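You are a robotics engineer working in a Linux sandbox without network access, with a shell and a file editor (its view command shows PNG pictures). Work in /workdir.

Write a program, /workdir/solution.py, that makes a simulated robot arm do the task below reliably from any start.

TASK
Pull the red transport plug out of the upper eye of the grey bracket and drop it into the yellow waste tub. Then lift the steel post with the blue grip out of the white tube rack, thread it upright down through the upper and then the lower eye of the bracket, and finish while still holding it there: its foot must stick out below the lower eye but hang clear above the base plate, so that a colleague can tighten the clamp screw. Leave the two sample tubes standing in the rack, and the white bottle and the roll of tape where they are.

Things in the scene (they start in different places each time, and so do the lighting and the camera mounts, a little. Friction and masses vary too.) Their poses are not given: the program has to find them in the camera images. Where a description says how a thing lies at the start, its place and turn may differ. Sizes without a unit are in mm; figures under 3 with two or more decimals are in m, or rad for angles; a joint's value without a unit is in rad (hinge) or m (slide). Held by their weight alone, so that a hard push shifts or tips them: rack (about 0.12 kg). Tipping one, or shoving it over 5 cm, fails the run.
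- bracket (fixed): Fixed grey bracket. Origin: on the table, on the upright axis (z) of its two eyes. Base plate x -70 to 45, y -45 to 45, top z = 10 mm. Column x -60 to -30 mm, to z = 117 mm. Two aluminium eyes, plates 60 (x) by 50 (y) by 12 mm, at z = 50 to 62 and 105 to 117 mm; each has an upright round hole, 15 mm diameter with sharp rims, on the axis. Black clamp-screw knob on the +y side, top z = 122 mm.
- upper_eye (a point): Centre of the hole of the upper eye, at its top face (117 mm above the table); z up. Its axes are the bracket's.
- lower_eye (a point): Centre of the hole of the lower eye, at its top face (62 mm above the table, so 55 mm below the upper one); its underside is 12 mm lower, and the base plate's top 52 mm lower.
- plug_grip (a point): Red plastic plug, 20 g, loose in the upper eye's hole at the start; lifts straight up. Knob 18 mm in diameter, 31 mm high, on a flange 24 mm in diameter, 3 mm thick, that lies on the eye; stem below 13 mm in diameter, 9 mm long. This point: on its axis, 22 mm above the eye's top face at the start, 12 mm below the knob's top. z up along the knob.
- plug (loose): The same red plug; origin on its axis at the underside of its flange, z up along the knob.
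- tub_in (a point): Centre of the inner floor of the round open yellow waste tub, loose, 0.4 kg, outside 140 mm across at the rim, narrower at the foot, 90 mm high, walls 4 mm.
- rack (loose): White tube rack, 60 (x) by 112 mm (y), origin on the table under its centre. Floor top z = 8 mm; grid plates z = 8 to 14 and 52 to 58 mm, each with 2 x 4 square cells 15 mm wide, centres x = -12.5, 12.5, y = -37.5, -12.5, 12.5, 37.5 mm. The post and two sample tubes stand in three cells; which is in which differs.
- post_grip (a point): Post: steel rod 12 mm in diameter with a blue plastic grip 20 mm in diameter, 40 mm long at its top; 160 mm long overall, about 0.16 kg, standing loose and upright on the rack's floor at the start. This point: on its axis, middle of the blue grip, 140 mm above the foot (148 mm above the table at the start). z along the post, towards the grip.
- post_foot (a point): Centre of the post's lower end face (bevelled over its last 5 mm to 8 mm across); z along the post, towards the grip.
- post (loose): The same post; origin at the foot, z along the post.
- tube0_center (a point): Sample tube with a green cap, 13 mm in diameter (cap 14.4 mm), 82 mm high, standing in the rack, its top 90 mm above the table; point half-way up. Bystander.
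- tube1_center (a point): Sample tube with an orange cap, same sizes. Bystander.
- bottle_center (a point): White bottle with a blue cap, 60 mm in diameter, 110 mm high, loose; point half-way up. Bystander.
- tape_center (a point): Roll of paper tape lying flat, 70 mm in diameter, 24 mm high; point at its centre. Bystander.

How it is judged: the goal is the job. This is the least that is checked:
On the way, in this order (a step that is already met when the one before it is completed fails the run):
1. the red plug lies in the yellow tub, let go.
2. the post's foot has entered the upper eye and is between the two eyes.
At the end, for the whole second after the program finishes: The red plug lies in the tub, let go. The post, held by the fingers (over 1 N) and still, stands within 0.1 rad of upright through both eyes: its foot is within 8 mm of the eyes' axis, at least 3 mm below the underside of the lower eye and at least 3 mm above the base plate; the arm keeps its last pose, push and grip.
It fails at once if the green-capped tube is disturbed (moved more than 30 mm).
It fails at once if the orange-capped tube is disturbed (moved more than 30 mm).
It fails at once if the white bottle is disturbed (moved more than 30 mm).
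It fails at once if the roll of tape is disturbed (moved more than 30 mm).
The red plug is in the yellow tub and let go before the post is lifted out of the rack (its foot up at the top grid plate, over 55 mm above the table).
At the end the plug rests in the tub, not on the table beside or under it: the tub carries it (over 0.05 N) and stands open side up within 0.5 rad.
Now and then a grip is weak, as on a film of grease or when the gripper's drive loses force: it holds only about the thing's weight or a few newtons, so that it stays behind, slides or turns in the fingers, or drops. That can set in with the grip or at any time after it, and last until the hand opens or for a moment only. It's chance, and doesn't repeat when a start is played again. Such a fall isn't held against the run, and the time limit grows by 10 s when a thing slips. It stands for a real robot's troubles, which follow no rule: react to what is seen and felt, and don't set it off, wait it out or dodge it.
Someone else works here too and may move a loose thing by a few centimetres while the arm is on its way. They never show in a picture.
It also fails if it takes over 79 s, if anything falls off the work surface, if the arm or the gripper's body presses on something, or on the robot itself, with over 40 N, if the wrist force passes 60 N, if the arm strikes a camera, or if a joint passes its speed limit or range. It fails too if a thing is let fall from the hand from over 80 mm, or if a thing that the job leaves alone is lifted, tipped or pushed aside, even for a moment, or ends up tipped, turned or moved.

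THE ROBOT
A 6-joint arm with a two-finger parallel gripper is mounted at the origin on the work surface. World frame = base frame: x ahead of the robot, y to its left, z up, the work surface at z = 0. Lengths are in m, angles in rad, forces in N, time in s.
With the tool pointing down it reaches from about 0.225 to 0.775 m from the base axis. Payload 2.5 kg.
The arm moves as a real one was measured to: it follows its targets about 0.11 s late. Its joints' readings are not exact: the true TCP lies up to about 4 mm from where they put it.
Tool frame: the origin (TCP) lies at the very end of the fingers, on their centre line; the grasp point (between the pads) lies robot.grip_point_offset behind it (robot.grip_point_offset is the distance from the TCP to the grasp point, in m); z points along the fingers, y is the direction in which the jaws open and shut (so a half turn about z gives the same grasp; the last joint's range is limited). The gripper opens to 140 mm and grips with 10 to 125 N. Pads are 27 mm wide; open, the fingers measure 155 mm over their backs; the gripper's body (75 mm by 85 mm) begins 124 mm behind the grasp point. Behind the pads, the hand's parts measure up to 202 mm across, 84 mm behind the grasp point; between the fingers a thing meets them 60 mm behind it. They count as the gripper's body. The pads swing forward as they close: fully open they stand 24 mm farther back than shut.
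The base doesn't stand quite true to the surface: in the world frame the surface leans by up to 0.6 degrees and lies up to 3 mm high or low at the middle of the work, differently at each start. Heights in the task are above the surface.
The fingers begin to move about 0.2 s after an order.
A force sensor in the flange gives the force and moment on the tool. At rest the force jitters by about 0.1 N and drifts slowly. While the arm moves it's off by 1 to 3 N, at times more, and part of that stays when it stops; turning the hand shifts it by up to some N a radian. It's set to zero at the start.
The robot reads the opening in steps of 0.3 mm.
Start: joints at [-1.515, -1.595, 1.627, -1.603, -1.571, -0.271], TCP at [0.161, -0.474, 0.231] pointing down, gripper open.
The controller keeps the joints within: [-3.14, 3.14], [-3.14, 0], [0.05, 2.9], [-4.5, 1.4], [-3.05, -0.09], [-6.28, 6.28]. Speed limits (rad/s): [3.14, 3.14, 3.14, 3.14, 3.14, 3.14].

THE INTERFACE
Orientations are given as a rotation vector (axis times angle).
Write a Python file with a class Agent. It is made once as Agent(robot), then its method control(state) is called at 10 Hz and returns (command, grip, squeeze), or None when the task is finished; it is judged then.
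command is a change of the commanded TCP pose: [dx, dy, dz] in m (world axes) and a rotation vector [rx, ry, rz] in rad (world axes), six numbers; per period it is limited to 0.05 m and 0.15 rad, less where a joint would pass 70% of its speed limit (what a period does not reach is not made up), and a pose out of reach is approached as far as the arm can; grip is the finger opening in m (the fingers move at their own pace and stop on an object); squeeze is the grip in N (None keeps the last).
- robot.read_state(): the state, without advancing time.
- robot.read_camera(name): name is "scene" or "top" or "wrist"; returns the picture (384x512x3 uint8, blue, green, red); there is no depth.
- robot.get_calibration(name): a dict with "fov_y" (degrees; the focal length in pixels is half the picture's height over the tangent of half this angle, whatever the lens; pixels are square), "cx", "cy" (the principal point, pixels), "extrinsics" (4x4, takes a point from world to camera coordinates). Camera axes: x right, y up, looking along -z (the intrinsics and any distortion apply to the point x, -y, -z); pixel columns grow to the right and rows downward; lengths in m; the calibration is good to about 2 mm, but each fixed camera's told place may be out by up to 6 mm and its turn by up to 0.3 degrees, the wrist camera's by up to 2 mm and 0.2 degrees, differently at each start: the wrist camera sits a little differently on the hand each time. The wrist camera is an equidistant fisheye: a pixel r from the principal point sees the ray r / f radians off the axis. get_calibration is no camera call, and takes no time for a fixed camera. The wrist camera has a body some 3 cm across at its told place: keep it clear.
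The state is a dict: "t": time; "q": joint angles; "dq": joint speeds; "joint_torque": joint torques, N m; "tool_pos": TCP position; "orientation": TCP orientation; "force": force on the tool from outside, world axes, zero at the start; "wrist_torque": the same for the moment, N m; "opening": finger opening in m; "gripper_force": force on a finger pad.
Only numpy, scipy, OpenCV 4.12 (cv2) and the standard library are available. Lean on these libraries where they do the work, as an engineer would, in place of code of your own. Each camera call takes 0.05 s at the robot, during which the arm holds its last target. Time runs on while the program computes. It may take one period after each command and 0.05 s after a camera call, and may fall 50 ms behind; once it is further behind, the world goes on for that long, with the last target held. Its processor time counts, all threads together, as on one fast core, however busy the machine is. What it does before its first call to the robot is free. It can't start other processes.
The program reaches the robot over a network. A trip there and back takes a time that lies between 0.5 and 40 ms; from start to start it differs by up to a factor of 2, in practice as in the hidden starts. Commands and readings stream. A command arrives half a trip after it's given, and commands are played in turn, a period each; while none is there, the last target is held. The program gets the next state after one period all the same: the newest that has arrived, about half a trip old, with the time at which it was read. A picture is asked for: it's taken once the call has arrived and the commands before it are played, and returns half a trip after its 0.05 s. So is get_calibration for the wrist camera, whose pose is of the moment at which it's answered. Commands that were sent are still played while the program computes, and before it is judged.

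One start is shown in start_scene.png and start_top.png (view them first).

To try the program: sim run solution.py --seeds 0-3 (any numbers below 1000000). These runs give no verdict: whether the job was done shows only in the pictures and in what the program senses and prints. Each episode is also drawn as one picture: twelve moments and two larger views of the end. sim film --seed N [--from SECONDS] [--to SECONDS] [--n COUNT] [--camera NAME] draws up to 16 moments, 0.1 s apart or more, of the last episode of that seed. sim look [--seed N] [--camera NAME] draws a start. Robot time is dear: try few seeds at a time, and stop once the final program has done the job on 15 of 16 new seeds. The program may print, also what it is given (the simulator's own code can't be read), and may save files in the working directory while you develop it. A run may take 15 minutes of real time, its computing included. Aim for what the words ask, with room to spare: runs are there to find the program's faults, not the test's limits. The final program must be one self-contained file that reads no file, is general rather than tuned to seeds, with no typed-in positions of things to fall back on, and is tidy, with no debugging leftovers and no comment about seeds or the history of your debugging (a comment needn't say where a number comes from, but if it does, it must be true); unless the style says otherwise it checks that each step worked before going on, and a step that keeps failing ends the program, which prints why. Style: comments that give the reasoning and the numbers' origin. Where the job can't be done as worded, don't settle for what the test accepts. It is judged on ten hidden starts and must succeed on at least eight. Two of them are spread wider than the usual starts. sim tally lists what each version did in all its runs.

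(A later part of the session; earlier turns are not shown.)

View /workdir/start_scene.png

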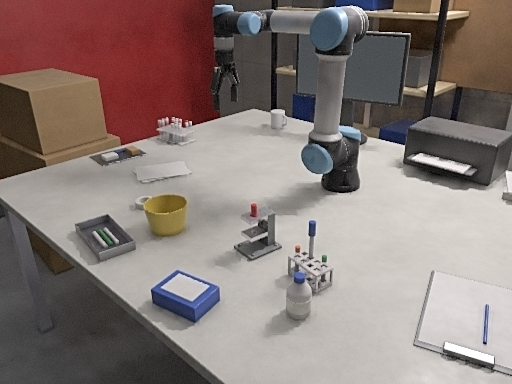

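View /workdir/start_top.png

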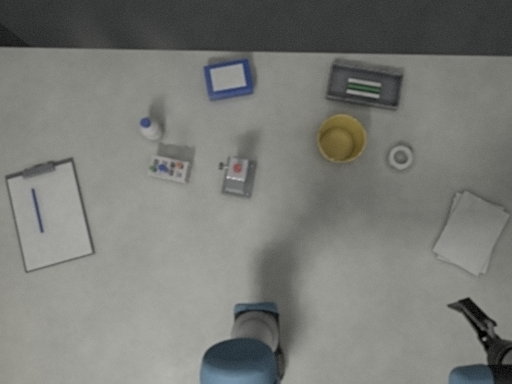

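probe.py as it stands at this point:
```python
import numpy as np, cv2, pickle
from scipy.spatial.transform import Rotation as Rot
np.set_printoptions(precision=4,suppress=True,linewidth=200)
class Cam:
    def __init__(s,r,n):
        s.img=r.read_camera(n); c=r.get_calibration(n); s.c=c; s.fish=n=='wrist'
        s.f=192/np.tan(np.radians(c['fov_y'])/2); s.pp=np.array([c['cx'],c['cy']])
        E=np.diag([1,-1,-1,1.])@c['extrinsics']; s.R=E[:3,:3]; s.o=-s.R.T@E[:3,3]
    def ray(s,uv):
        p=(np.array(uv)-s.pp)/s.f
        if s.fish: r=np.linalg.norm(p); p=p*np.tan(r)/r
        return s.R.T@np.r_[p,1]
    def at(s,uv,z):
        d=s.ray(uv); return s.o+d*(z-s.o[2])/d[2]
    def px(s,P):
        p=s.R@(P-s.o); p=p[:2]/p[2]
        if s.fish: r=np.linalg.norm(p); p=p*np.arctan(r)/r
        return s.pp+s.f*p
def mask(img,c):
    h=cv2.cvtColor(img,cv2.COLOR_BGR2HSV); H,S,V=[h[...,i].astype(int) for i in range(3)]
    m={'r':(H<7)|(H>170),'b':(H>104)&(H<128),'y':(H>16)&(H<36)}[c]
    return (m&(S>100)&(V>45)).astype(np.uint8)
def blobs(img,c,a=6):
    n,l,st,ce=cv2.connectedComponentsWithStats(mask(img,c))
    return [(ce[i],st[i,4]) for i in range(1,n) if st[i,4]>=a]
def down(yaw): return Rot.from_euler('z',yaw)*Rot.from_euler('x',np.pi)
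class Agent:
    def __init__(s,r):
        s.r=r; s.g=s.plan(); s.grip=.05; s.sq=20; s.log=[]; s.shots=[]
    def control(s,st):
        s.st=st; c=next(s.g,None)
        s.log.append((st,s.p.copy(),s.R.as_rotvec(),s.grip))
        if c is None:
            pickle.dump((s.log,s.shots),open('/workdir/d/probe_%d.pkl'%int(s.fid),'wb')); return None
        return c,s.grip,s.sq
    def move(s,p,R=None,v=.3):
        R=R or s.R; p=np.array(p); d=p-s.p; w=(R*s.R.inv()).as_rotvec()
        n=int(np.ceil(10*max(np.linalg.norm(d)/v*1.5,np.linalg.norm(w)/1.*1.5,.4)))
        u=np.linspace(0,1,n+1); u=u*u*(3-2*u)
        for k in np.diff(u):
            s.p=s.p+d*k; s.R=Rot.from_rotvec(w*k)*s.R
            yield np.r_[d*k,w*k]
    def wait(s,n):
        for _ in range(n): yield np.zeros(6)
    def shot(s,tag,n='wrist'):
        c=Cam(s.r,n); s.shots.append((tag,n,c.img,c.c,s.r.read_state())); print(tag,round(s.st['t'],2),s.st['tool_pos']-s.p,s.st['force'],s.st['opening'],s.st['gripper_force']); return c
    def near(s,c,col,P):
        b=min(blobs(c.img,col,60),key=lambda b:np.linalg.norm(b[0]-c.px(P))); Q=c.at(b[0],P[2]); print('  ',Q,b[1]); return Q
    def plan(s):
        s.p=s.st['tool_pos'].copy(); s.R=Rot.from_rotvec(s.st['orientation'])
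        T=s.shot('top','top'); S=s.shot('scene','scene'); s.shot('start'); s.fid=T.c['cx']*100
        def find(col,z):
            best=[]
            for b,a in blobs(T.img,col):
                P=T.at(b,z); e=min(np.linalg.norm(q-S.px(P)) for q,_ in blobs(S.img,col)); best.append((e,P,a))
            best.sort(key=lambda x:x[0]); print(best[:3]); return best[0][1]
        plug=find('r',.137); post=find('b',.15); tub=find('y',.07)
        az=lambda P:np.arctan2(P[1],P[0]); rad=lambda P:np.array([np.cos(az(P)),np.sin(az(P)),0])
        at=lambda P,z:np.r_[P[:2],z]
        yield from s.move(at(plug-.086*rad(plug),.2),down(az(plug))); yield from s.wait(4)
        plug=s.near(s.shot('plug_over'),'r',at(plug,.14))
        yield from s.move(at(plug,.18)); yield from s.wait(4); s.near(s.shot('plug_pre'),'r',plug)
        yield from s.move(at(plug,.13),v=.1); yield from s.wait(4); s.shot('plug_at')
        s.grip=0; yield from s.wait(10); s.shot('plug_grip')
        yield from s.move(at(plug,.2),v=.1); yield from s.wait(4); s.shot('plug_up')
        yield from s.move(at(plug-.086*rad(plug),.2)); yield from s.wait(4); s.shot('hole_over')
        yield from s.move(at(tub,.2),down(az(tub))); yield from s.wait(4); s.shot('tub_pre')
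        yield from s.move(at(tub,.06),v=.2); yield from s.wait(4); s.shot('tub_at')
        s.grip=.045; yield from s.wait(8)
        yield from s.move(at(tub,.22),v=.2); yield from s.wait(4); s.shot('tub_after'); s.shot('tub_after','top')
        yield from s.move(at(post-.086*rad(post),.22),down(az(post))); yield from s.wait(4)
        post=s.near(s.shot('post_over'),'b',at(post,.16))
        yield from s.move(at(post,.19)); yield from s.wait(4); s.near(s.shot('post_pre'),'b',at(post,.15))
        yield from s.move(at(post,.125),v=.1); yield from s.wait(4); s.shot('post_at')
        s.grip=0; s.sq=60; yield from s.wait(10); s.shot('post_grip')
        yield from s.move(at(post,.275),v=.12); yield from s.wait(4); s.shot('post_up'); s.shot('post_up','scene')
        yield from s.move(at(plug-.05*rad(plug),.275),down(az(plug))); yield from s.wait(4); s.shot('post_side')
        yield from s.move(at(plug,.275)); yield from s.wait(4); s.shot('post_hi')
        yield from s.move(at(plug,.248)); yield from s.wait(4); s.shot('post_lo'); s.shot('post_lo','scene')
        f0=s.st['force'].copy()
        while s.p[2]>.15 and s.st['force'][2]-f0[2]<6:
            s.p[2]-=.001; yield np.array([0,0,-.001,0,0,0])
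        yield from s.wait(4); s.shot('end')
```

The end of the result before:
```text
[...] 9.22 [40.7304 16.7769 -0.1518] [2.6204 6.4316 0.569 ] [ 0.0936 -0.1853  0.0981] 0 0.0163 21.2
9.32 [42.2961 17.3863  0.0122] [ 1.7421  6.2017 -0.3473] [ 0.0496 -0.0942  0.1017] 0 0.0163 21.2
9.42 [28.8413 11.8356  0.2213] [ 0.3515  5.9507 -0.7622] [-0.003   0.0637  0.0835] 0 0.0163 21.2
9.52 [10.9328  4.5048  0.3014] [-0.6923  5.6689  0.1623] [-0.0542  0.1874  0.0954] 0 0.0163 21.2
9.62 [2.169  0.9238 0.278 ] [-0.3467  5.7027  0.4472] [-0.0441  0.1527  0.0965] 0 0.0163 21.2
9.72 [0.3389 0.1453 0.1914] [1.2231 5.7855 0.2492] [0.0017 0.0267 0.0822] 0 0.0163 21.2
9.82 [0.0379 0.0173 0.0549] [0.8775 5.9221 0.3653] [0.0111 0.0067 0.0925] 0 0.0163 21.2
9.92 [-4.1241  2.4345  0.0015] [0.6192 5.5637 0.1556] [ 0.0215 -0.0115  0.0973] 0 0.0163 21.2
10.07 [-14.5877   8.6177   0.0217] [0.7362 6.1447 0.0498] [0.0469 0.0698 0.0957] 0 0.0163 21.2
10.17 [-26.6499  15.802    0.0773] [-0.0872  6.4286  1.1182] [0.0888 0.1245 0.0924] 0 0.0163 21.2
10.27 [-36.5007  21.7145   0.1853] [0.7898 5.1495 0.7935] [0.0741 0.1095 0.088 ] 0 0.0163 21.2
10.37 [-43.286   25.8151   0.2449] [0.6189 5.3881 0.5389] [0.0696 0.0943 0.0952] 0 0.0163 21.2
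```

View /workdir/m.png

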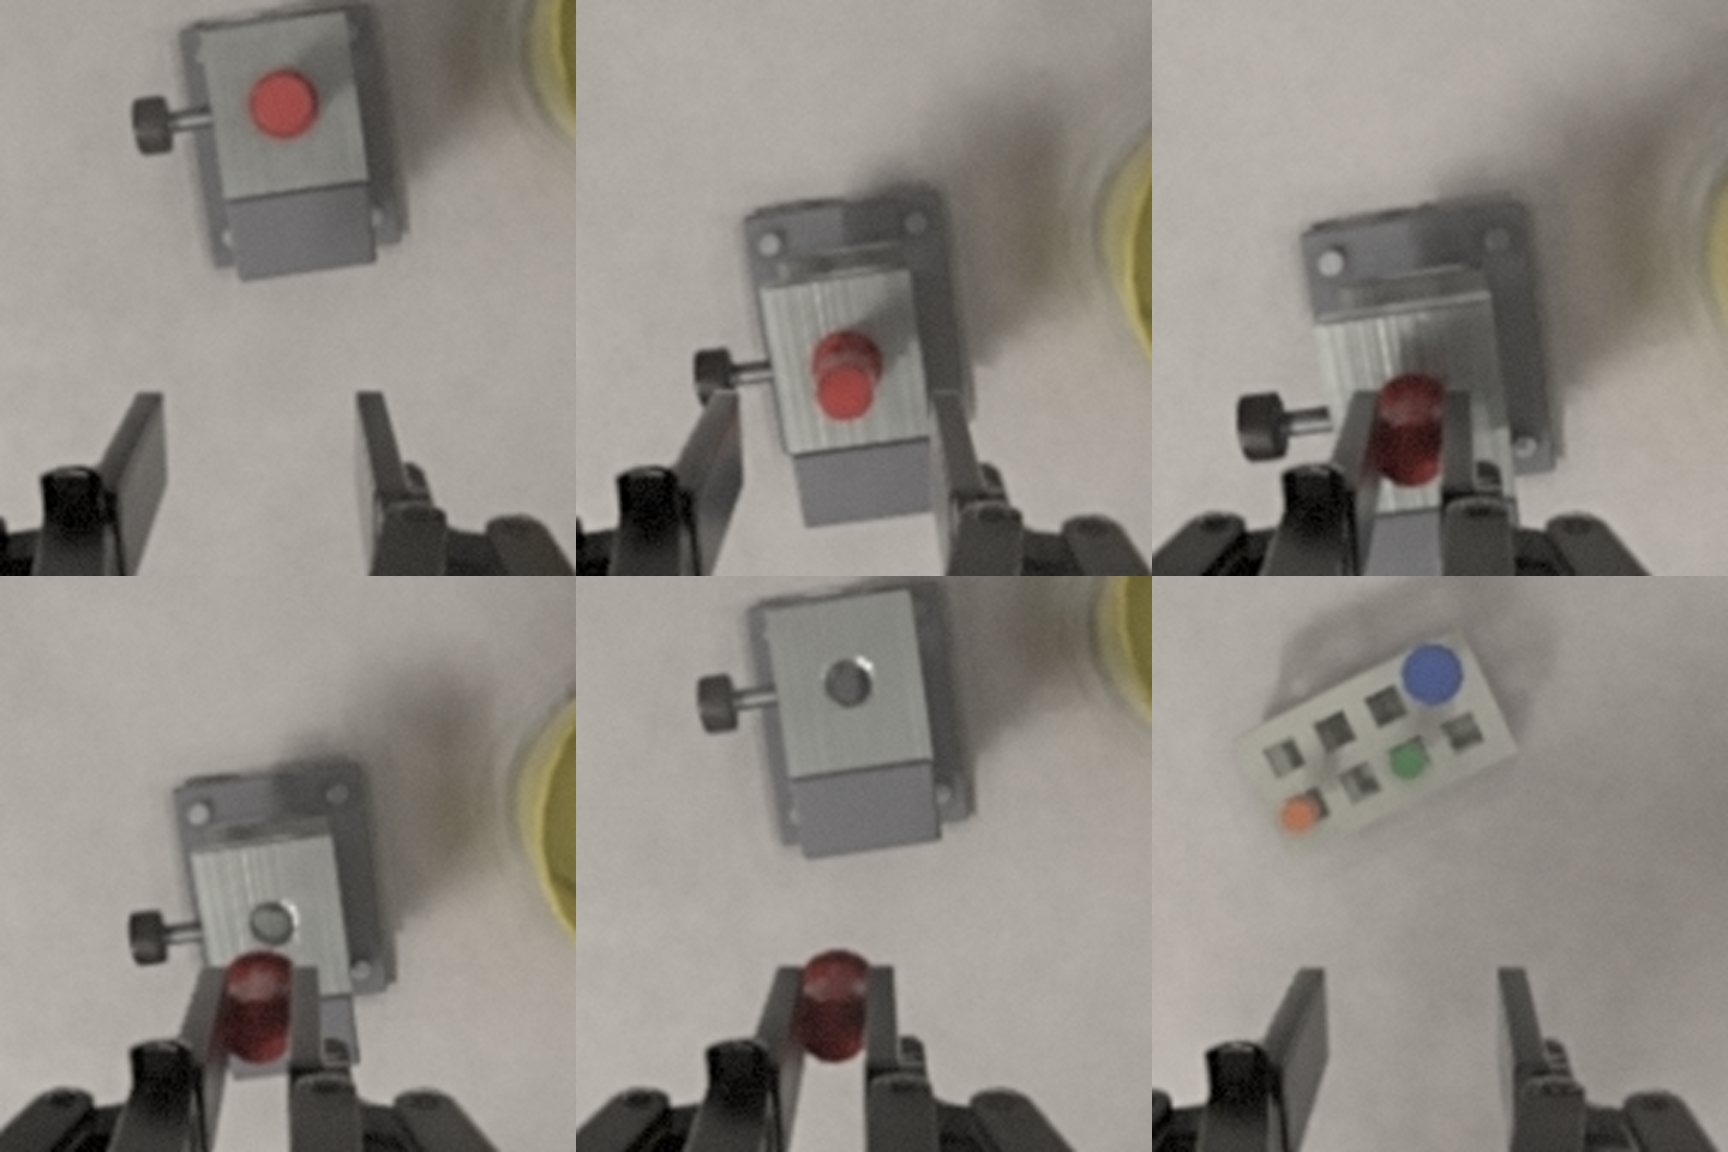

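```bash
cd /workdir; python3 - <<'E'
t=open('probe.py').read()
a=t.index('def mask'); b=t.index('def blobs')
t=t[:a]+'''def mask(img,c):
    f=img.astype(np.float32); f=f/np.median(f[100:250].reshape(-1,3),0); b,g,r=cv2.split(f); m=f.max(2)+.15
    return ({'r':(r-np.maximum(g,b)-np.maximum(g-b,0))/m,'b':(b-np.maximum(g,r))/m,'y':(np.minimum(r,g)-b)/m}[c]>.15).astype(np.uint8)
'''+t[b:]
t=t.replace("s.fid=T.c['cx']*100","s.fid=abs(T.c['extrinsics'][0,3])*1e6; print(int(s.fid))")
t=t.replace("yield from s.wait(4); s.near(s.shot('post_pre'),'b',at(post,.15))","yield from s.wait(4); s.shot('post_pre')")
t=t.replace("s.p[2]-=.001; yield np.array([0,0,-.001,0,0,0])","s.p[2]-=.0015; yield np.array([0,0,-.0015,0,0,0])")
open('probe.py','w').write(t)
E
rm d/probe*; sim run probe.py --seeds 0-2 | grep -v -e tub_ -e plug_; ls d
```

```text
seed 0: ran (37.83 s, 0.07 s of it while the program computed)
  peaks (forces smoothed over 0.04 s; joint_speed as a share of its limit): {'wrist_N': 2.89, 'joint_speed': 0.29}
  printed:
    top 0.0 [0. 0. 0.] [0. 0. 0.] 0.140007 0.0
    scene 0.0 [0. 0. 0.] [0. 0. 0.] 0.140007 0.0
    start 0.0 [0. 0. 0.] [0. 0. 0.] 0.140007 0.0
    9971
    [(np.float64(1.7450657736684367), array([0.5725, 0.3386, 0.137 ]), np.int32(58))]
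    [(np.float64(0.6498591269853199), array([ 0.5482, -0.2587,  0.15  ]), np.int32(54)), (np.float64(16.907205788439416), array([0.6177, 0.423 , 0.15  ]), np.int32(79)), (np.float64(55.97294366167565), array([0.802 , 0.1038, 0.15  ]), np.int32(909))]
    [(np.float64(3.9754310288399664), array([0.5188, 0.0033, 0.07  ]), np.int32(1868))]
       [0.5703 0.3369 0.14  ] 452
       [0.5731 0.3379 0.14  ] 565
    hole_over 10.69 [-0. -0.  0.] [-6.3475 -4.4649 -0.2703] 0.016611 21.241596043109894
    post_over 18.46 [-0. -0. -0.] [-4.5265 -0.7494 -0.8125] 0.045087 0.0
       [ 0.5473 -0.2573  0.16  ] 344
    post_pre 19.41 [-0.  0. -0.] [-4.918  -0.0237 -0.2916] 0.045087 0.0
    post_at 20.86 [-0.  0. -0.] [-3.4933 -0.8332 -0.033 ] 0.045087 0.0
    post_grip 21.91 [0.0001 0.     0.0002] [-3.8022 -0.0961  2.2204] 0.017628 58.560411691942136
    post_up 24.27 [-0.      0.     -0.0001] [-4.3295 -0.5492 -2.4891] 0.017628 58.38669744414801
    post_up 24.27 [-0.      0.     -0.0001] [-4.3295 -0.5492 -2.4891] 0.017628 58.38669744414801
    post_side 27.67 [-0.0001 -0.     -0.0001] [-6.4363 -5.4353 -1.5514] 0.017628 58.39098993496009
    post_hi 28.52 [-0.     -0.     -0.0002] [-6.63   -5.3717 -1.5062] 0.017628 58.393562929522886
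    post_lo 29.38 [-0.0001 -0.     -0.0002] [-6.7335 -5.5617 -1.4053] 0.017628 58.39379919387284
    post_lo 29.38 [-0.0001 -0.     -0.0002] [-6.7335 -5.5617 -1.4053] 0.017628 58.39379919387284
    end 36.48 [-0.0001 -0.     -0.0002] [-5.7433 -4.9553 -0.8377] 0.017628 58.39207330162026
seed 1: ran (36.13 s, 0.08 s of it while the program computed)
  peaks (forces smoothed over 0.04 s; joint_speed as a share of its limit): {'wrist_N': 3.49, 'joint_speed': 0.29}
  printed:
    top 0.0 [0. 0. 0.] [0. 0. 0.] 0.140007 0.0
    scene 0.0 [0. 0. 0.] [0. 0. 0.] 0.140007 0.0
    start 0.0 [0. 0. 0.] [0. 0. 0.] 0.140007 0.0
    22963
    [(np.float64(5.891744547083028), array([0.5074, 0.2156, 0.137 ]), np.int32(75)), (np.float64(30.228859710760485), array([ 1.0331, -0.6464,  0.137 ]), np.int32(158))]
    [(np.float64(3.6104056676671568), array([ 0.586 , -0.1937,  0.15  ]), np.int32(50)), (np.float64(24.24019539548696), array([0.6185, 0.4036, 0.15  ]), np.int32(79)), (np.float64(59.806282613792256), array([0.7957, 0.113 , 0.15  ]), np.int32(943))]
    [(np.float64(7.894113257380786), array([0.6089, 0.0736, 0.07  ]), np.int32(1891))]
       [0.5103 0.212  0.14  ] 448
       [0.5148 0.2129 0.14  ] 565
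    hole_over 10.0 [-0. -0.  0.] [ 0.2938  5.6754 -0.2255] 0.016272000000000002 21.479915791132953
    post_over 17.56 [-0.  0. -0.] [ 1.7014  3.3196 -0.1924] 0.045087 0.0
       [ 0.589  -0.1985  0.16  ] 307
    post_pre 18.51 [-0.  0. -0.] [1.0747 2.6964 0.3421] 0.045087 0.0
    post_at 19.96 [-0. -0. -0.] [0.8966 3.1004 0.302 ] 0.045087 0.0
    post_grip 21.01 [ 0.0001 -0.0001  0.0003] [0.5951 2.9176 2.3933] 0.017628 58.58609642833471
    post_up 23.37 [-0.0001  0.     -0.0002] [ 1.5379  3.6687 -1.499 ] 0.01695 62.79821835458279
    post_up 23.37 [-0.0001  0.     -0.0002] [ 1.5379  3.6687 -1.499 ] 0.01695 62.79821835458279
    post_side 25.97 [-0.0001 -0.     -0.0002] [ 1.4343  5.7717 -1.6353] 0.01695 63.02754633128643
    post_hi 26.82 [-0.0001 -0.     -0.0002] [ 0.7795  4.9558 -1.7191] 0.01695 63.02802935242653
    post_lo 27.67 [-0.0001 -0.     -0.0002] [ 0.5302  5.6769 -1.537 ] 0.01695 63.02882708609104
    post_lo 27.67 [-0.0001 -0.     -0.0002] [ 0.5302  5.6769 -1.537 ] 0.01695 63.02882708609104
    end 34.77 [-0.0001 -0.     -0.0001] [ 0.9877  5.2777 -0.782 ] 0.01695 63.022309094667435
seed 2: ran (35.43 s, 0.08 s of it while the program computed)
  peaks (forces smoothed over 0.04 s; joint_speed as a share of its limit): {'wrist_N': 3.12, 'joint_speed': 0.26}; upsets: ['tub was moved 19 mm at 11.6 s']
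  printed:
    top 0.0 [0. 0. 0.] [0. 0. 0.] 0.140007 0.0
    scene 0.0 [0. 0. 0.] [0. 0. 0.] 0.140007 0.0
    start 0.0 [0. 0. 0.] [0. 0. 0.] 0.140007 0.0
    22795
    [(np.float64(3.0968653458313797), array([0.5208, 0.0757, 0.137 ]), np.int32(56))]
    [(np.float64(2.708276585021217), array([0.645 , 0.2266, 0.15  ]), np.int32(37)), (np.float64(20.566886231613104), array([0.6329, 0.3833, 0.15  ]), np.int32(63)), (np.float64(58.44718421348493), array([0.8012, 0.1026, 0.15  ]), np.int32(873))]
    [(np.float64(7.2233604082665845), array([ 0.501 , -0.1755,  0.07  ]), np.int32(1896))]
       [0.5181 0.0741 0.14  ] 451
       [0.5222 0.0747 0.14  ] 598
    hole_over 9.5 [-0. -0.  0.] [ 0.1251  1.2592 -0.479 ] 0.016272000000000002 21.66262434795499
    post_over 17.76 [-0. -0. -0.] [ 0.2055  1.2443 -0.5138] 0.045087 0.0
       [0.6383 0.2217 0.16  ] 327
    post_pre 18.71 [-0. -0. -0.] [-0.9244  1.6635 -0.0428] 0.045087 0.0
    post_at 20.16 [-0. -0. -0.] [-0.3277  1.5651 -0.3457] 0.045087 0.0
    post_grip 21.21 [0.0001 0.0001 0.0002] [-0.715   1.9065  1.9918] 0.017628 58.53922959342981
    post_up 23.57 [-0.0001 -0.     -0.0002] [-0.8903  1.0706 -1.6989] 0.017628 58.39082697586491
    post_up 23.57 [-0.0001 -0.     -0.0002] [-0.8903  1.0706 -1.6989] 0.017628 58.39082697586491
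    post_side 25.27 [-0.0001  0.     -0.0001] [ 0.2526  1.625  -2.0165] 0.017628 58.39333317178898
    post_hi 26.12 [-0.0001  0.     -0.0002] [-0.0215  0.9815 -1.395 ] 0.017628 58.3879908119161
    post_lo 26.98 [-0.0001  0.     -0.0002] [-1.0757  0.3456 -1.3141] 0.017628 58.389226877425244
    post_lo 26.98 [-0.0001  0.     -0.0002] [-1.0757  0.3456 -1.3141] 0.017628 58.389226877425244
    end 34.08 [-0.0001  0.     -0.0002] [-0.3443  1.0102 -1.2309] 0.017628 58.394575042666474
seed 0 drawn, picture: /workdir/pics/film_22_0.png
seed 1 drawn, picture: /workdir/pics/film_22_1.png
seed 2 drawn, picture: /workdir/pics/film_22_2.png
3 run
probe_22795.pkl
probe_22963.pkl
probe_9971.pkl
start0.pkl
start1.pkl
start10.pkl
start11.pkl
start12.pkl
start13.pkl
start14.pkl
start15.pkl
start2.pkl
start3.pkl
start4.pkl
start5.pkl
start6.pkl
start7.pkl
start8.pkl
start9.pkl
```

```bash
cd /workdir; cat > b.py <<'E'
import pickle,cv2,numpy as np,glob
rows=[]
for f in ['9971','22963','22795']:
    log,sh=pickle.load(open(f'd/probe_{f}.pkl','rb'))
    rows.append(np.hstack([cv2.resize(s[2][155:265,218:278],None,fx=4.5,fy=4.5,interpolation=cv2.INTER_CUBIC) for s in sh if s[1]=='wrist' and s[0] in('post_at','post_grip','post_up','post_side','post_hi','post_lo','end')]))
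cv2.imwrite('m.png',np.vstack(rows))
E
python3 b.py
```

View /workdir/m.png

View /workdir/pics/film_22_1.png

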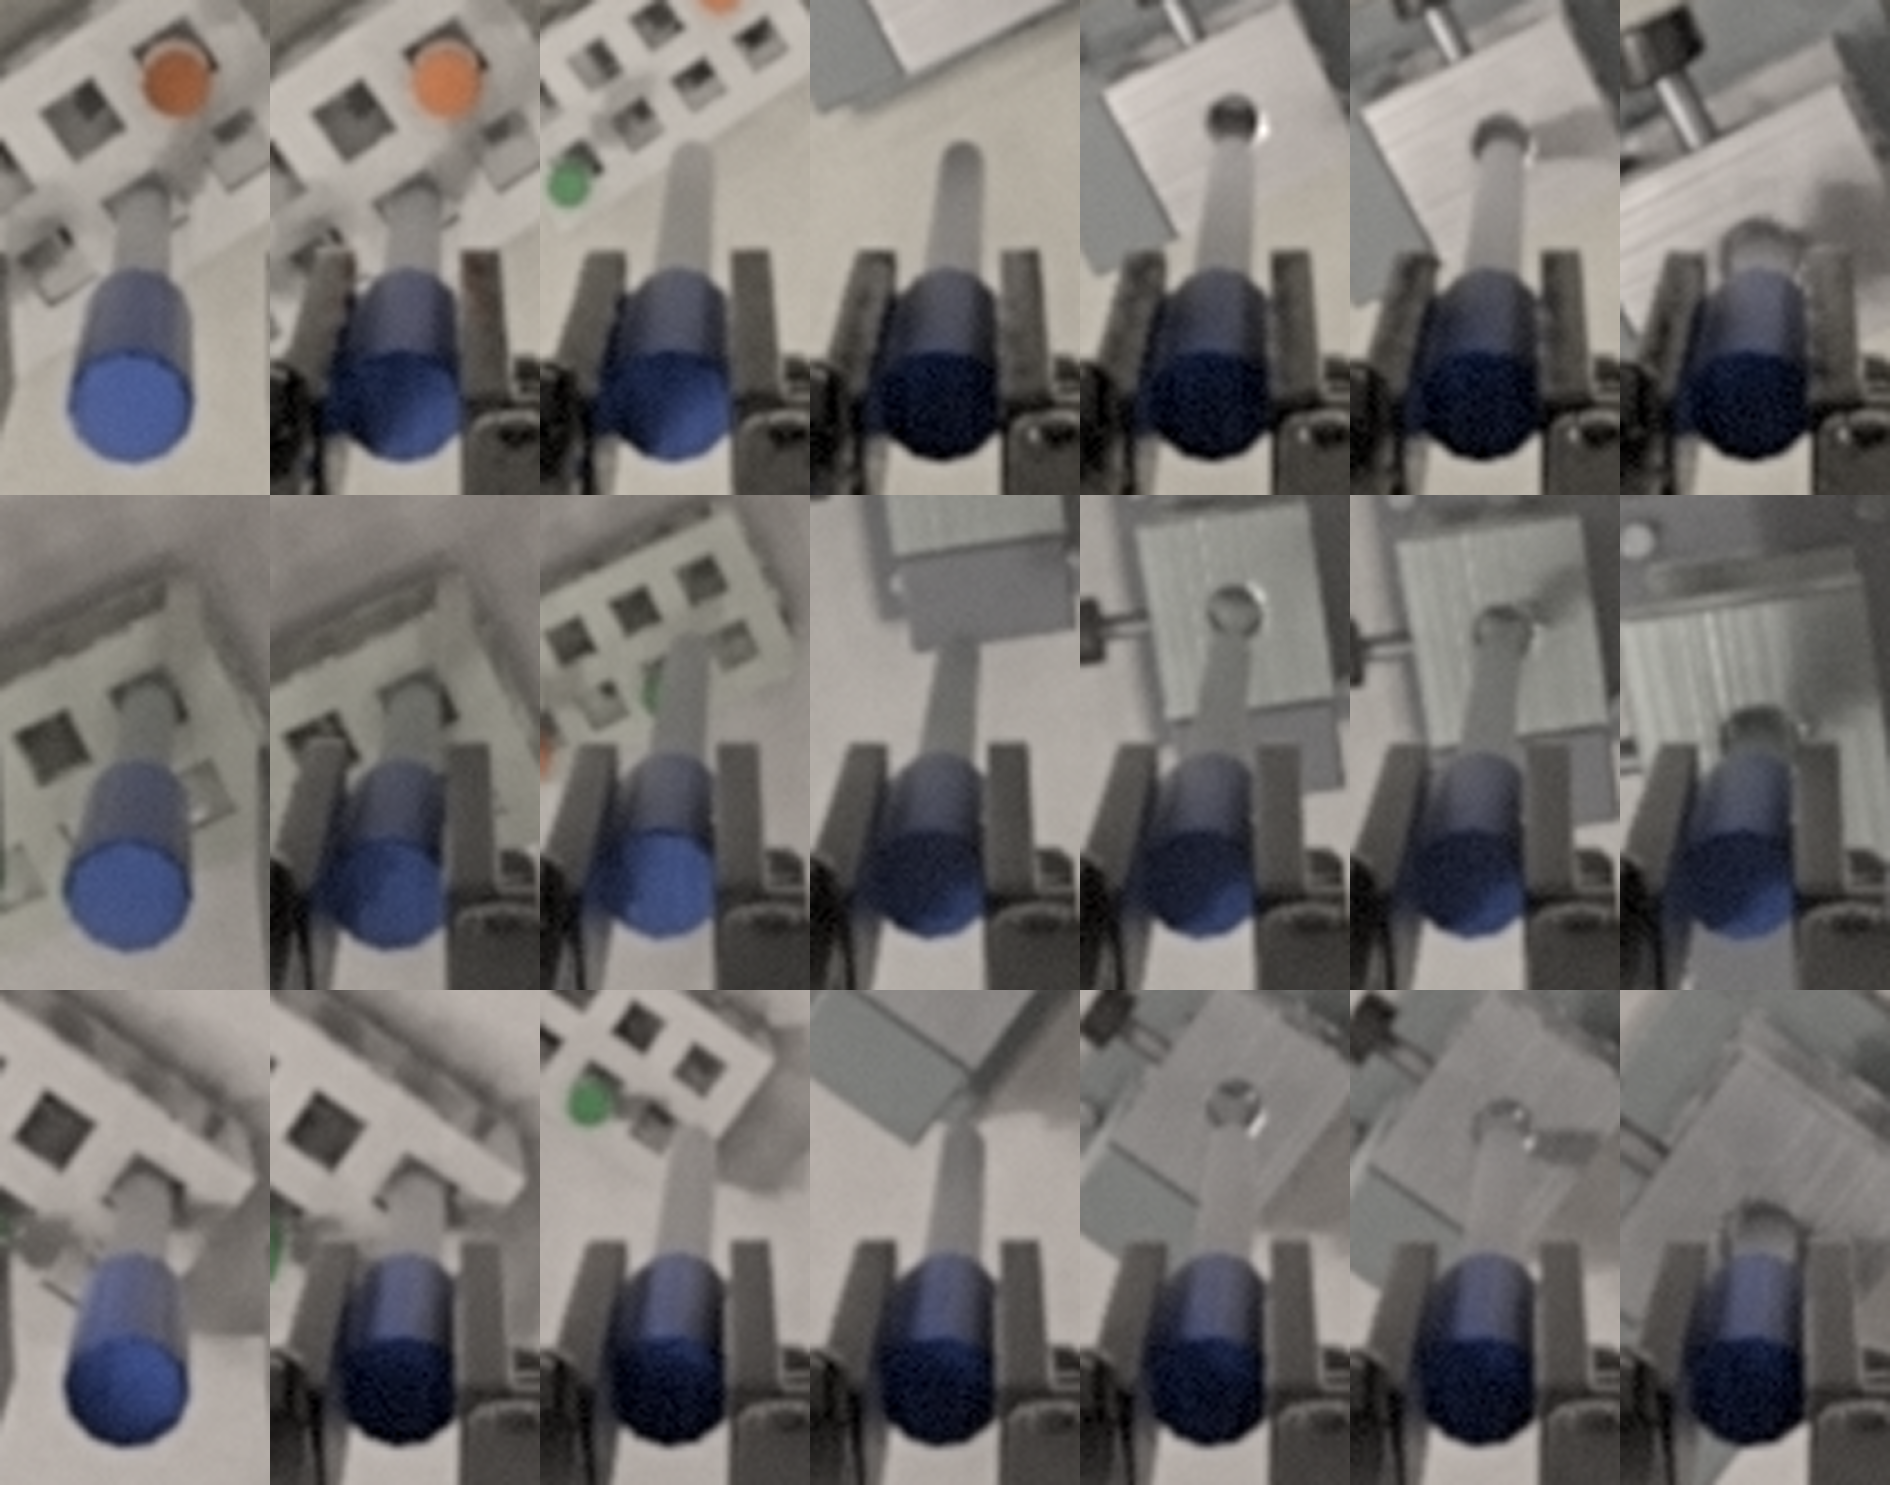

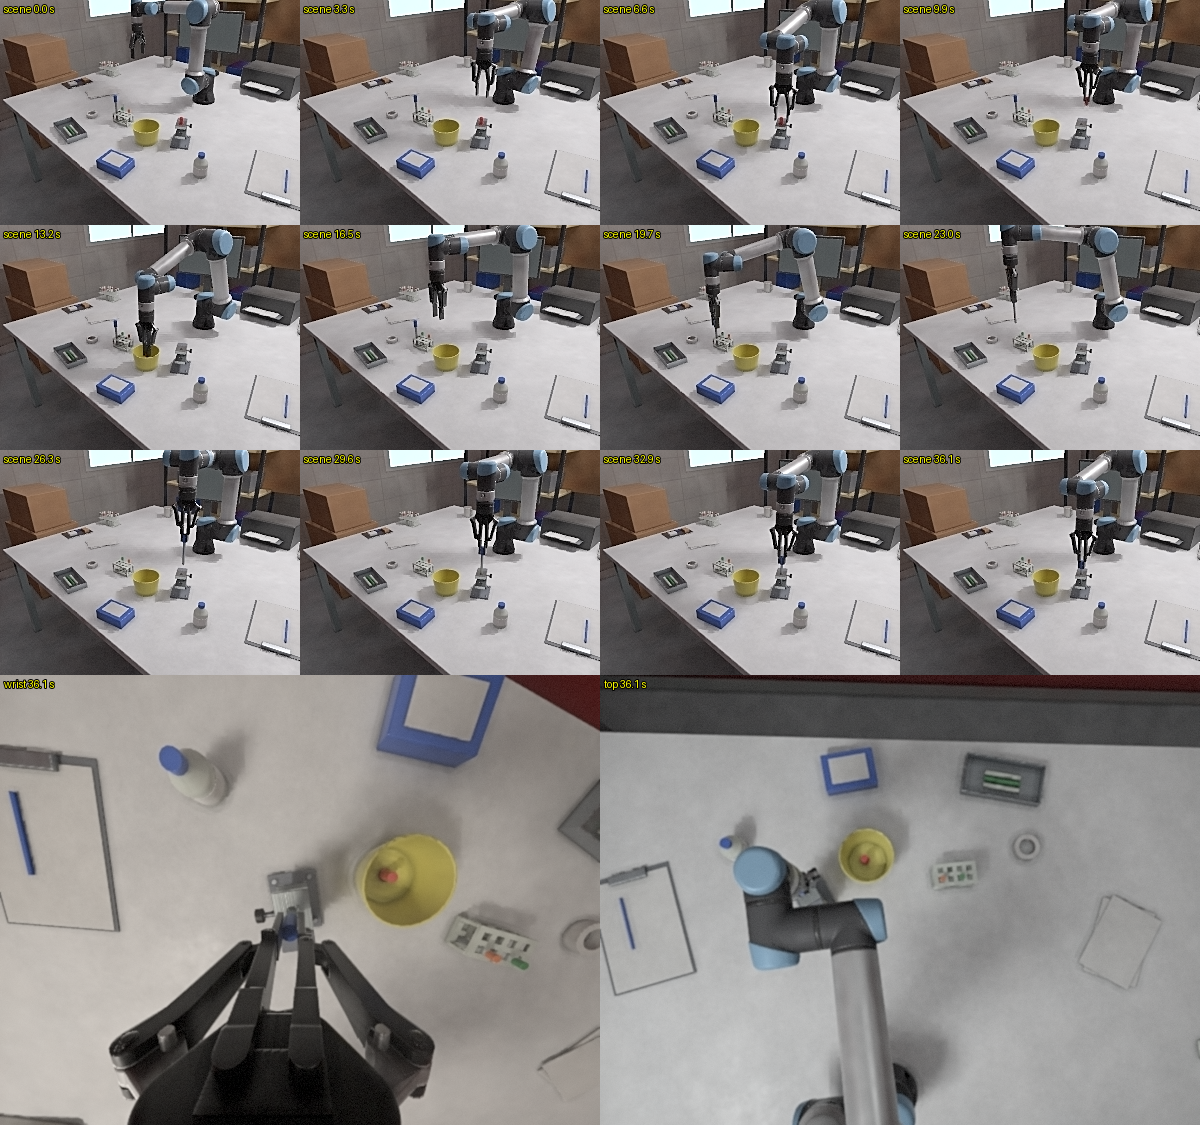

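```bash
cd /workdir; cat > vis.py <<'E'
import cv2
import numpy as np
from scipy.ndimage import gaussian_filter1d, map_coordinates
from scipy.optimize import least_squares
from scipy.spatial.transform import Rotation

# ---- Sizes from the task description (m) ----
EYE_TOP, LOWER_EYE_TOP, BASE_TOP, SCREW_TOP = 0.117, 0.062, 0.010, 0.122
RACK_FLOOR = 0.008
TUB_RADIUS, TUB_HEIGHT = 0.070, 0.090
ROD_RADIUS, BEVEL = 0.006, 0.005
GRIP_RADIUS, GRIP_HALF, GRIP_TO_FOOT = 0.010, 0.020, 0.140
# Outlines as (height above the thing's reference point, radius) of their rims.
PLUG_RIMS = ((-0.022, 0.012), (-0.019, 0.012), (0.012, 0.009))
GRIP_RIMS = ((-GRIP_HALF, GRIP_RADIUS), (GRIP_HALF, GRIP_RADIUS))
PLUG_HEIGHT = EYE_TOP + 0.022
GRIP_HEIGHT = RACK_FLOOR + GRIP_TO_FOOT

X, Y, UP = np.eye(3)


def unit(v):
    return v / np.linalg.norm(v)


def at_height(point, z):
    return np.array([point[0], point[1], z])


def azimuth(v):
    return np.arctan2(v[1], v[0])


def heading(angle):
    return np.array([np.cos(angle), np.sin(angle), 0.0])


def peak(values):
    """Place of the highest value, refined by a parabola through its neighbours."""
    i = int(np.clip(np.argmax(values), 1, len(values) - 2))
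    a, b, c = values[i - 1:i + 2]
    return i + np.clip(0.5 * (a - c) / min(a - 2 * b + c, -1e-9), -1, 1)


class View:
    """One picture with its camera model, in world coordinates."""

    def __init__(self, picture, calibration, fisheye):
        self.fisheye = fisheye
        self.focal = picture.shape[0] / 2 / np.tan(np.radians(calibration["fov_y"]) / 2)
        self.centre = np.array([calibration["cx"], calibration["cy"]])
        to_camera = np.diag([1.0, -1.0, -1.0, 1.0]) @ calibration["extrinsics"]
        self.rotation = to_camera[:3, :3]
        self.origin = -self.rotation.T @ to_camera[:3, 3]
        # The grey table fills most of the picture's middle rows, so dividing
        # by their median removes the light's colour and strength.
        self.image = picture.astype(np.float32)
        self.image /= np.median(self.image[100:250:3, ::3].reshape(-1, 3), axis=0)

    def project(self, points):
        p = (np.asarray(points) - self.origin) @ self.rotation.T
        p = p[..., :2] / p[..., 2:]
        if self.fisheye:
            r = np.linalg.norm(p, axis=-1, keepdims=True) + 1e-12
            p = p * np.arctan(r) / r
        return self.centre + self.focal * p

    def ray(self, pixels):
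        p = (np.asarray(pixels) - self.centre) / self.focal
        if self.fisheye:
            r = np.linalg.norm(p, axis=-1, keepdims=True) + 1e-12
            p = p * np.tan(r) / r
        return np.concatenate([p, np.ones_like(p[..., :1])], axis=-1) @ self.rotation

    def on_plane(self, pixels, z):
        d = self.ray(pixels)
        return self.origin + d * (z - self.origin[2]) / d[..., 2:]

    def colour(self, name):
        """How strongly each pixel shows a colour: 0 for grey, about 0.3 or more on the things."""
        b, g, r = cv2.split(self.image)
        if name == "red":  # green above blue counts against it: that is the orange cap
            excess = r - np.maximum(g, b) - 1.5 * np.maximum(g - b, 0)
        elif name == "blue":
            excess = b - np.maximum(g, r)
        else:
            excess = np.minimum(r, g) - b
        # The 0.15 keeps the noise in black pixels from passing as colour.
        return excess / (np.maximum(np.maximum(b, g), r) + 0.15)

    def blobs(self, name, min_pixels, level=0.13):
        """The patches of a colour, each as an array of (column, row)."""
        mask = (self.colour(name) > level).astype(np.uint8)
        mask = cv2.morphologyEx(mask, cv2.MORPH_CLOSE, np.ones((3, 3), np.uint8))
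        outlines, _ = cv2.findContours(mask, cv2.RETR_EXTERNAL, cv2.CHAIN_APPROX_NONE)
        return [Blob(o) for o in outlines if cv2.contourArea(o) >= min_pixels]

    def sample(self, channel, pixels):
        return map_coordinates(channel, [pixels[..., 1], pixels[..., 0]], order=1, mode="nearest")


class Blob:
    """The convex hull of a set of picture points; highlights and notches don't shift it."""

    def __init__(self, points):
        self.hull = cv2.convexHull(np.asarray(points, np.float32)).reshape(-1, 2)
        m = cv2.moments(self.hull)
        self.area = m["m00"]
        self.centre = np.array([m["m10"], m["m01"]]) / m["m00"]


def outline(view, point, rims):
    """The blob that an upright round thing at `point` would make in a view."""
    ring = np.array([heading(a) for a in np.linspace(0, 2 * np.pi, 24, endpoint=False)])
    return Blob(view.project(np.vstack([point + z * UP + r * ring for z, r in rims])))


def end_points(camera, centre, axis):
    """Where the post's outline ends, seen from `camera`: grip's top, grip's underside, foot.

    The camera looks down along the post, so the top ends at its far rim and the
    other two at their near rims. The bevel is steeper than the line of sight.
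    """
    towards = camera - centre
    near = unit(towards - axis * (towards @ axis))
    return np.array([centre + GRIP_HALF * axis - GRIP_RADIUS * near,
                     centre - GRIP_HALF * axis + GRIP_RADIUS * near,
                     centre - (GRIP_TO_FOOT - BEVEL) * axis + ROD_RADIUS * near])
E
cat > c.py <<'E'
import pickle
from vis import *
np.set_printoptions(precision=2,suppress=True,linewidth=200)
tiles=[]
for f in ['9971','22963','22795']:
    log,sh=pickle.load(open(f'd/probe_{f}.pkl','rb'))
    S={s[0]:(View(s[2],s[3],True),s[4]) for s in sh if s[1]=='wrist'}
    for name,col,rims,z in [('plug','red',PLUG_RIMS,PLUG_HEIGHT),('post','blue',GRIP_RIMS,GRIP_HEIGHT)]:
      for lev in [.07,.1,.15]:
        P0=at_height(S[name+'_at'][1]['tool_pos'],z)
        for tags in [('over','pre'),('over','at')]:
            vs=[S[name+'_'+t][0] for t in tags]
            bs=[min(v.blobs(col,60,lev),key=lambda b:np.linalg.norm(b.centre-v.project(P0))) for v in vs]
            r=least_squares(lambda p:np.concatenate([outline(v,p,rims).centre-b.centre for v,b in zip(vs,bs)]),P0,diff_step=1e-3)
            print(f,name,lev,tags,(r.x-P0)*1000,r.fun,np.array([b.area/outline(v,r.x,rims).area for v,b in zip(vs,bs)]))
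    for t in ['post_at','post_grip','post_up','post_side','post_hi','post_lo','end']:
        v,st=S[t]; c=st['tool_pos']+UP*.023
        e=v.project(end_points(v.origin,c,UP)); a=unit(e[2]-e[0]); n=np.array([-a[1],a[0]])
        ts=np.arange(-20,100,.5); g=e[0]+ts[:,None,None]*a+np.arange(-3,3.1)[None,:,None]*n
        b,gg,r=cv2.split(v.image); pr=v.sample(b-(gg+r)/2,g).mean(1); d=gaussian_filter1d(pr,2,order=1)
        gr=v.sample(v.image.mean(2),g).mean(1)
        print('  ',t,(e-e[0])@a, peak(d[:60])*.5-20, peak(-d[100:150])*.5+30, pr[35:45].mean(), pr[110:118].mean(), pr[140:150].mean(),'lum',gr[140:220:8])
E
python3 c.py
```

```text
9971 plug 0.07 ('over', 'pre') [-0.16  0.16 -0.37] [ 0.48  0.01 -0.46 -0.  ] [1.14 1.06]
9971 plug 0.07 ('over', 'at') [-0.08 -0.02 -0.9 ] [ 0.69  0.02 -0.54 -0.01] [1.15 1.09]
9971 plug 0.1 ('over', 'pre') [-0.29  0.23 -0.51] [ 0.58  0.01 -0.55 -0.01] [1.09 1.  ]
9971 plug 0.1 ('over', 'at') [-0.22  0.06 -0.9 ] [ 0.77  0.03 -0.61 -0.02] [1.09 1.01]
9971 plug 0.15 ('over', 'pre') [-0.33  0.08 -0.27] [ 0.46  0.01 -0.44 -0.  ] [0.99 0.93]
9971 plug 0.15 ('over', 'at') [-0.29 -0.01 -0.59] [ 0.57  0.02 -0.45 -0.01] [1.   0.95]
9971 post 0.07 ('over', 'pre') [-0.14 -0.36  2.11] [ 0.15 -0.   -0.15  0.  ] [1.18 0.91]
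9971 post 0.07 ('over', 'at') [-0.25 -0.55  0.27] [ 0.46  0.01 -0.35 -0.  ] [1.2  0.91]
9971 post 0.1 ('over', 'pre') [-0.11 -0.48  3.61] [ 0.17 -0.   -0.17  0.  ] [1.03 0.79]
9971 post 0.1 ('over', 'at') [-0.2  -0.62  0.86] [ 0.46  0.01 -0.35 -0.  ] [1.05 0.83]
9971 post 0.15 ('over', 'pre') [-0.21 -0.57  7.07] [ 0.07 -0.   -0.07  0.  ] [0.83 0.61]
9971 post 0.15 ('over', 'at') [-0.32 -0.76  2.37] [ 0.51  0.01 -0.39 -0.  ] [0.86 0.7 ]
   post_at [ 0.   46.59 75.63] 3.248125 30.0 0.04504303 0.1605418 0.028996732 lum [0.77 0.79 0.77 0.7  0.59 0.92 0.98 0.97 0.72 0.56]
   post_grip [ 0.   46.57 75.56] 2.8717499 45.41653 0.03378316 0.15268348 0.03429971 lum [0.79 0.79 0.76 0.68 0.59 0.96 1.02 0.99 0.84 0.77]
   post_up [ 0.   46.61 75.68] 2.7235508 45.40656 0.027535409 0.1313685 0.016548771 lum [0.8  0.8  0.79 0.79 0.82 0.85 0.95 1.1  0.97 0.78]
   post_side [ 0.   46.61 75.68] 6.3712883 30.011711 0.011126025 0.10452764 0.033311453 lum [0.78 0.78 0.78 0.76 0.71 0.65 0.81 1.04 1.02 1.01]
   post_hi [ 0.   46.61 75.68] 6.2890434 30.369268 0.007667519 0.11094776 0.028813172 lum [0.76 0.79 0.83 0.86 0.9  0.92 0.87 0.41 0.49 1.08]
   post_lo [ 0.   46.61 75.67] 6.3662033 30.365067 0.0071729184 0.11151405 0.034500044 lum [0.79 0.83 0.85 0.88 0.89 0.89 0.75 0.54 1.07 1.09]
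   end [ 0.   46.61 75.68] 6.4053535 47.02902 0.006401 0.12759116 0.029158339 lum [0.69 0.49 0.88 1.02 1.02 1.06 1.07 1.08 0.85 0.91]
22963 plug 0.07 ('over', 'pre') [-0.09  0.11 -5.27] [ 0.46  0.03 -0.44 -0.02] [1.21 1.08]
22963 plug 0.07 ('over', 'at') [-0.06  0.02 -5.96] [ 0.57  0.04 -0.45 -0.03] [1.22 1.12]
22963 plug 0.1 ('over', 'pre') [ 0.01  0.06 -4.22] [ 0.34  0.02 -0.33 -0.02] [1.11 1.01]
22963 plug 0.1 ('over', 'at') [ 0.04  0.   -5.53] [ 0.43  0.03 -0.34 -0.02] [1.12 1.05]
22963 plug 0.15 ('over', 'pre') [ 0.04  0.1  -4.25] [ 0.42  0.02 -0.4  -0.02] [1.01 0.92]
22963 plug 0.15 ('over', 'at') [ 0.04  0.1  -5.1 ] [ 0.44  0.03 -0.35 -0.02] [1.01 0.97]
22963 post 0.07 ('over', 'pre') [-0.23 -0.34 -0.5 ] [ 0.27  0.01 -0.28 -0.01] [1.   0.85]
22963 post 0.07 ('over', 'at') [-0.27 -0.48 -1.74] [ 0.47  0.03 -0.37 -0.02] [1.01 0.86]
22963 post 0.1 ('over', 'pre') [-0.32 -0.31  0.54] [ 0.24  0.01 -0.24 -0.01] [0.89 0.75]
22963 post 0.1 ('over', 'at') [-0.33 -0.43 -1.71] [ 0.41  0.02 -0.32 -0.02] [0.91 0.8 ]
22963 post 0.15 ('over', 'pre') [-0.3  -0.37  4.61] [ 0.19  0.01 -0.19 -0.01] [0.76 0.57]
22963 post 0.15 ('over', 'at') [-0.29 -0.52  0.35] [ 0.43  0.03 -0.34 -0.02] [0.78 0.66]
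   post_at [ 0.   46.59 75.63] 4.9088707 30.0 0.020183012 0.14914912 0.012635343 lum [0.72 0.72 0.72 0.68 0.59 0.85 0.87 0.82 0.61 0.64]
   post_grip [ 0.   46.57 75.55] 5.2176876 30.0 0.008746264 0.13474122 0.005047126 lum [0.7  0.72 0.72 0.69 0.6  0.86 0.87 0.81 0.62 0.63]
   post_up [ 0.   46.61 75.69] 7.3876953 30.149458 0.0032648556 0.11176828 0.022032049 lum [0.72 0.71 0.71 0.71 0.72 0.72 0.73 0.85 0.73 0.51]
   post_side [ 0.   46.61 75.69] 7.095888 48.0753 0.007710653 0.11158756 0.015888212 lum [0.67 0.67 0.65 0.67 0.65 0.63 0.63 0.69 0.7  0.7 ]
   post_hi [ 0.   46.61 75.69] 6.9557457 46.851547 0.009594342 0.10745955 0.0237027 lum [0.71 0.71 0.7  0.71 0.71 0.71 0.71 0.73 0.62 0.82]
   post_lo [ 0.   46.61 75.69] 6.828285 47.312325 0.009616412 0.11282462 0.02480507 lum [0.7  0.7  0.7  0.7  0.69 0.68 0.64 0.56 0.75 0.88]
   end [ 0.   46.61 75.67] 6.362171 48.374092 0.05168701 0.14147532 0.025924098 lum [0.53 0.4  0.48 0.85 0.84 0.85 0.86 0.87 0.75 0.61]
22795 plug 0.07 ('over', 'pre') [-0.38  0.66 -4.85] [ 0.11  0.   -0.11 -0.  ] [1.19 1.16]
22795 plug 0.07 ('over', 'at') [-0.37  0.5  -5.54] [ 0.29  0.01 -0.23 -0.01] [1.2  1.14]
22795 plug 0.1 ('over', 'pre') [-0.21  0.71 -4.39] [ 0.19  0.   -0.18 -0.  ] [1.11 1.09]
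22795 plug 0.1 ('over', 'at') [-0.2   0.57 -4.61] [ 0.34  0.01 -0.27 -0.01] [1.12 1.08]
22795 plug 0.15 ('over', 'pre') [-0.34  0.56 -4.53] [ 0.17  0.   -0.16 -0.  ] [1.03 0.98]
22795 plug 0.15 ('over', 'at') [-0.34  0.52 -5.05] [ 0.21  0.01 -0.17 -0.01] [1.03 1.  ]
22795 post 0.07 ('over', 'pre') [ 0.17  0.05 -3.04] [-0.06 -0.    0.06  0.  ] [1.08 0.89]
22795 post 0.07 ('over', 'at') [ 0.16  0.04 -3.61] [-0.05 -0.    0.04  0.  ] [1.09 0.89]
22795 post 0.1 ('over', 'pre') [ 0.24  0.01 -1.35] [-0.07 -0.    0.07  0.  ] [0.96 0.79]
22795 post 0.1 ('over', 'at') [ 0.17  0.09 -2.94] [-0.13 -0.01  0.1   0.  ] [0.97 0.82]
22795 post 0.15 ('over', 'pre') [ 0.2  -0.12  1.28] [-0.11 -0.    0.11  0.  ] [0.84 0.64]
22795 post 0.15 ('over', 'at') [ 0.08  0.04 -1.47] [-0.24 -0.01  0.18  0.01] [0.85 0.71]
   post_at [ 0.   46.59 75.63] 5.7877064 30.0 0.008991683 0.1876652 0.009215685 lum [0.78 0.77 0.75 0.71 0.49 0.96 1.   0.98 0.66 0.59]
   post_grip [ 0.   46.58 75.56] 7.496828 46.65566 0.0036648684 0.1867077 0.0088371355 lum [0.8  0.8  0.78 0.75 0.51 0.97 1.01 0.97 0.63 0.58]
   post_up [ 0.   46.62 75.7 ] 7.0254726 46.921425 -0.00071255444 0.17317739 0.008541816 lum [0.8  0.8  0.8  0.8  0.81 0.82 0.82 1.   0.95 0.58]
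   post_side [ 0.   46.61 75.69] 6.6260624 47.00757 0.00955313 0.18782634 0.023859438 lum [0.73 0.73 0.73 0.71 0.68 0.66 0.68 0.68 0.6  0.55]
   post_hi [ 0.   46.61 75.69] 6.7014656 46.887955 0.009539592 0.16448198 0.018254597 lum [0.77 0.78 0.78 0.79 0.8  0.8  0.8  0.63 0.63 0.69]
   post_lo [ 0.   46.61 75.69] 6.612959 47.104298 0.006933673 0.16651484 0.018960986 lum [0.75 0.77 0.78 0.79 0.79 0.78 0.73 0.65 0.7  0.79]
   end [ 0.   46.61 75.69] 6.575815 47.134987 0.018761422 0.18243189 0.029009443 lum [0.62 0.49 0.46 0.7  0.71 0.73 0.73 0.76 0.77 0.74]
```

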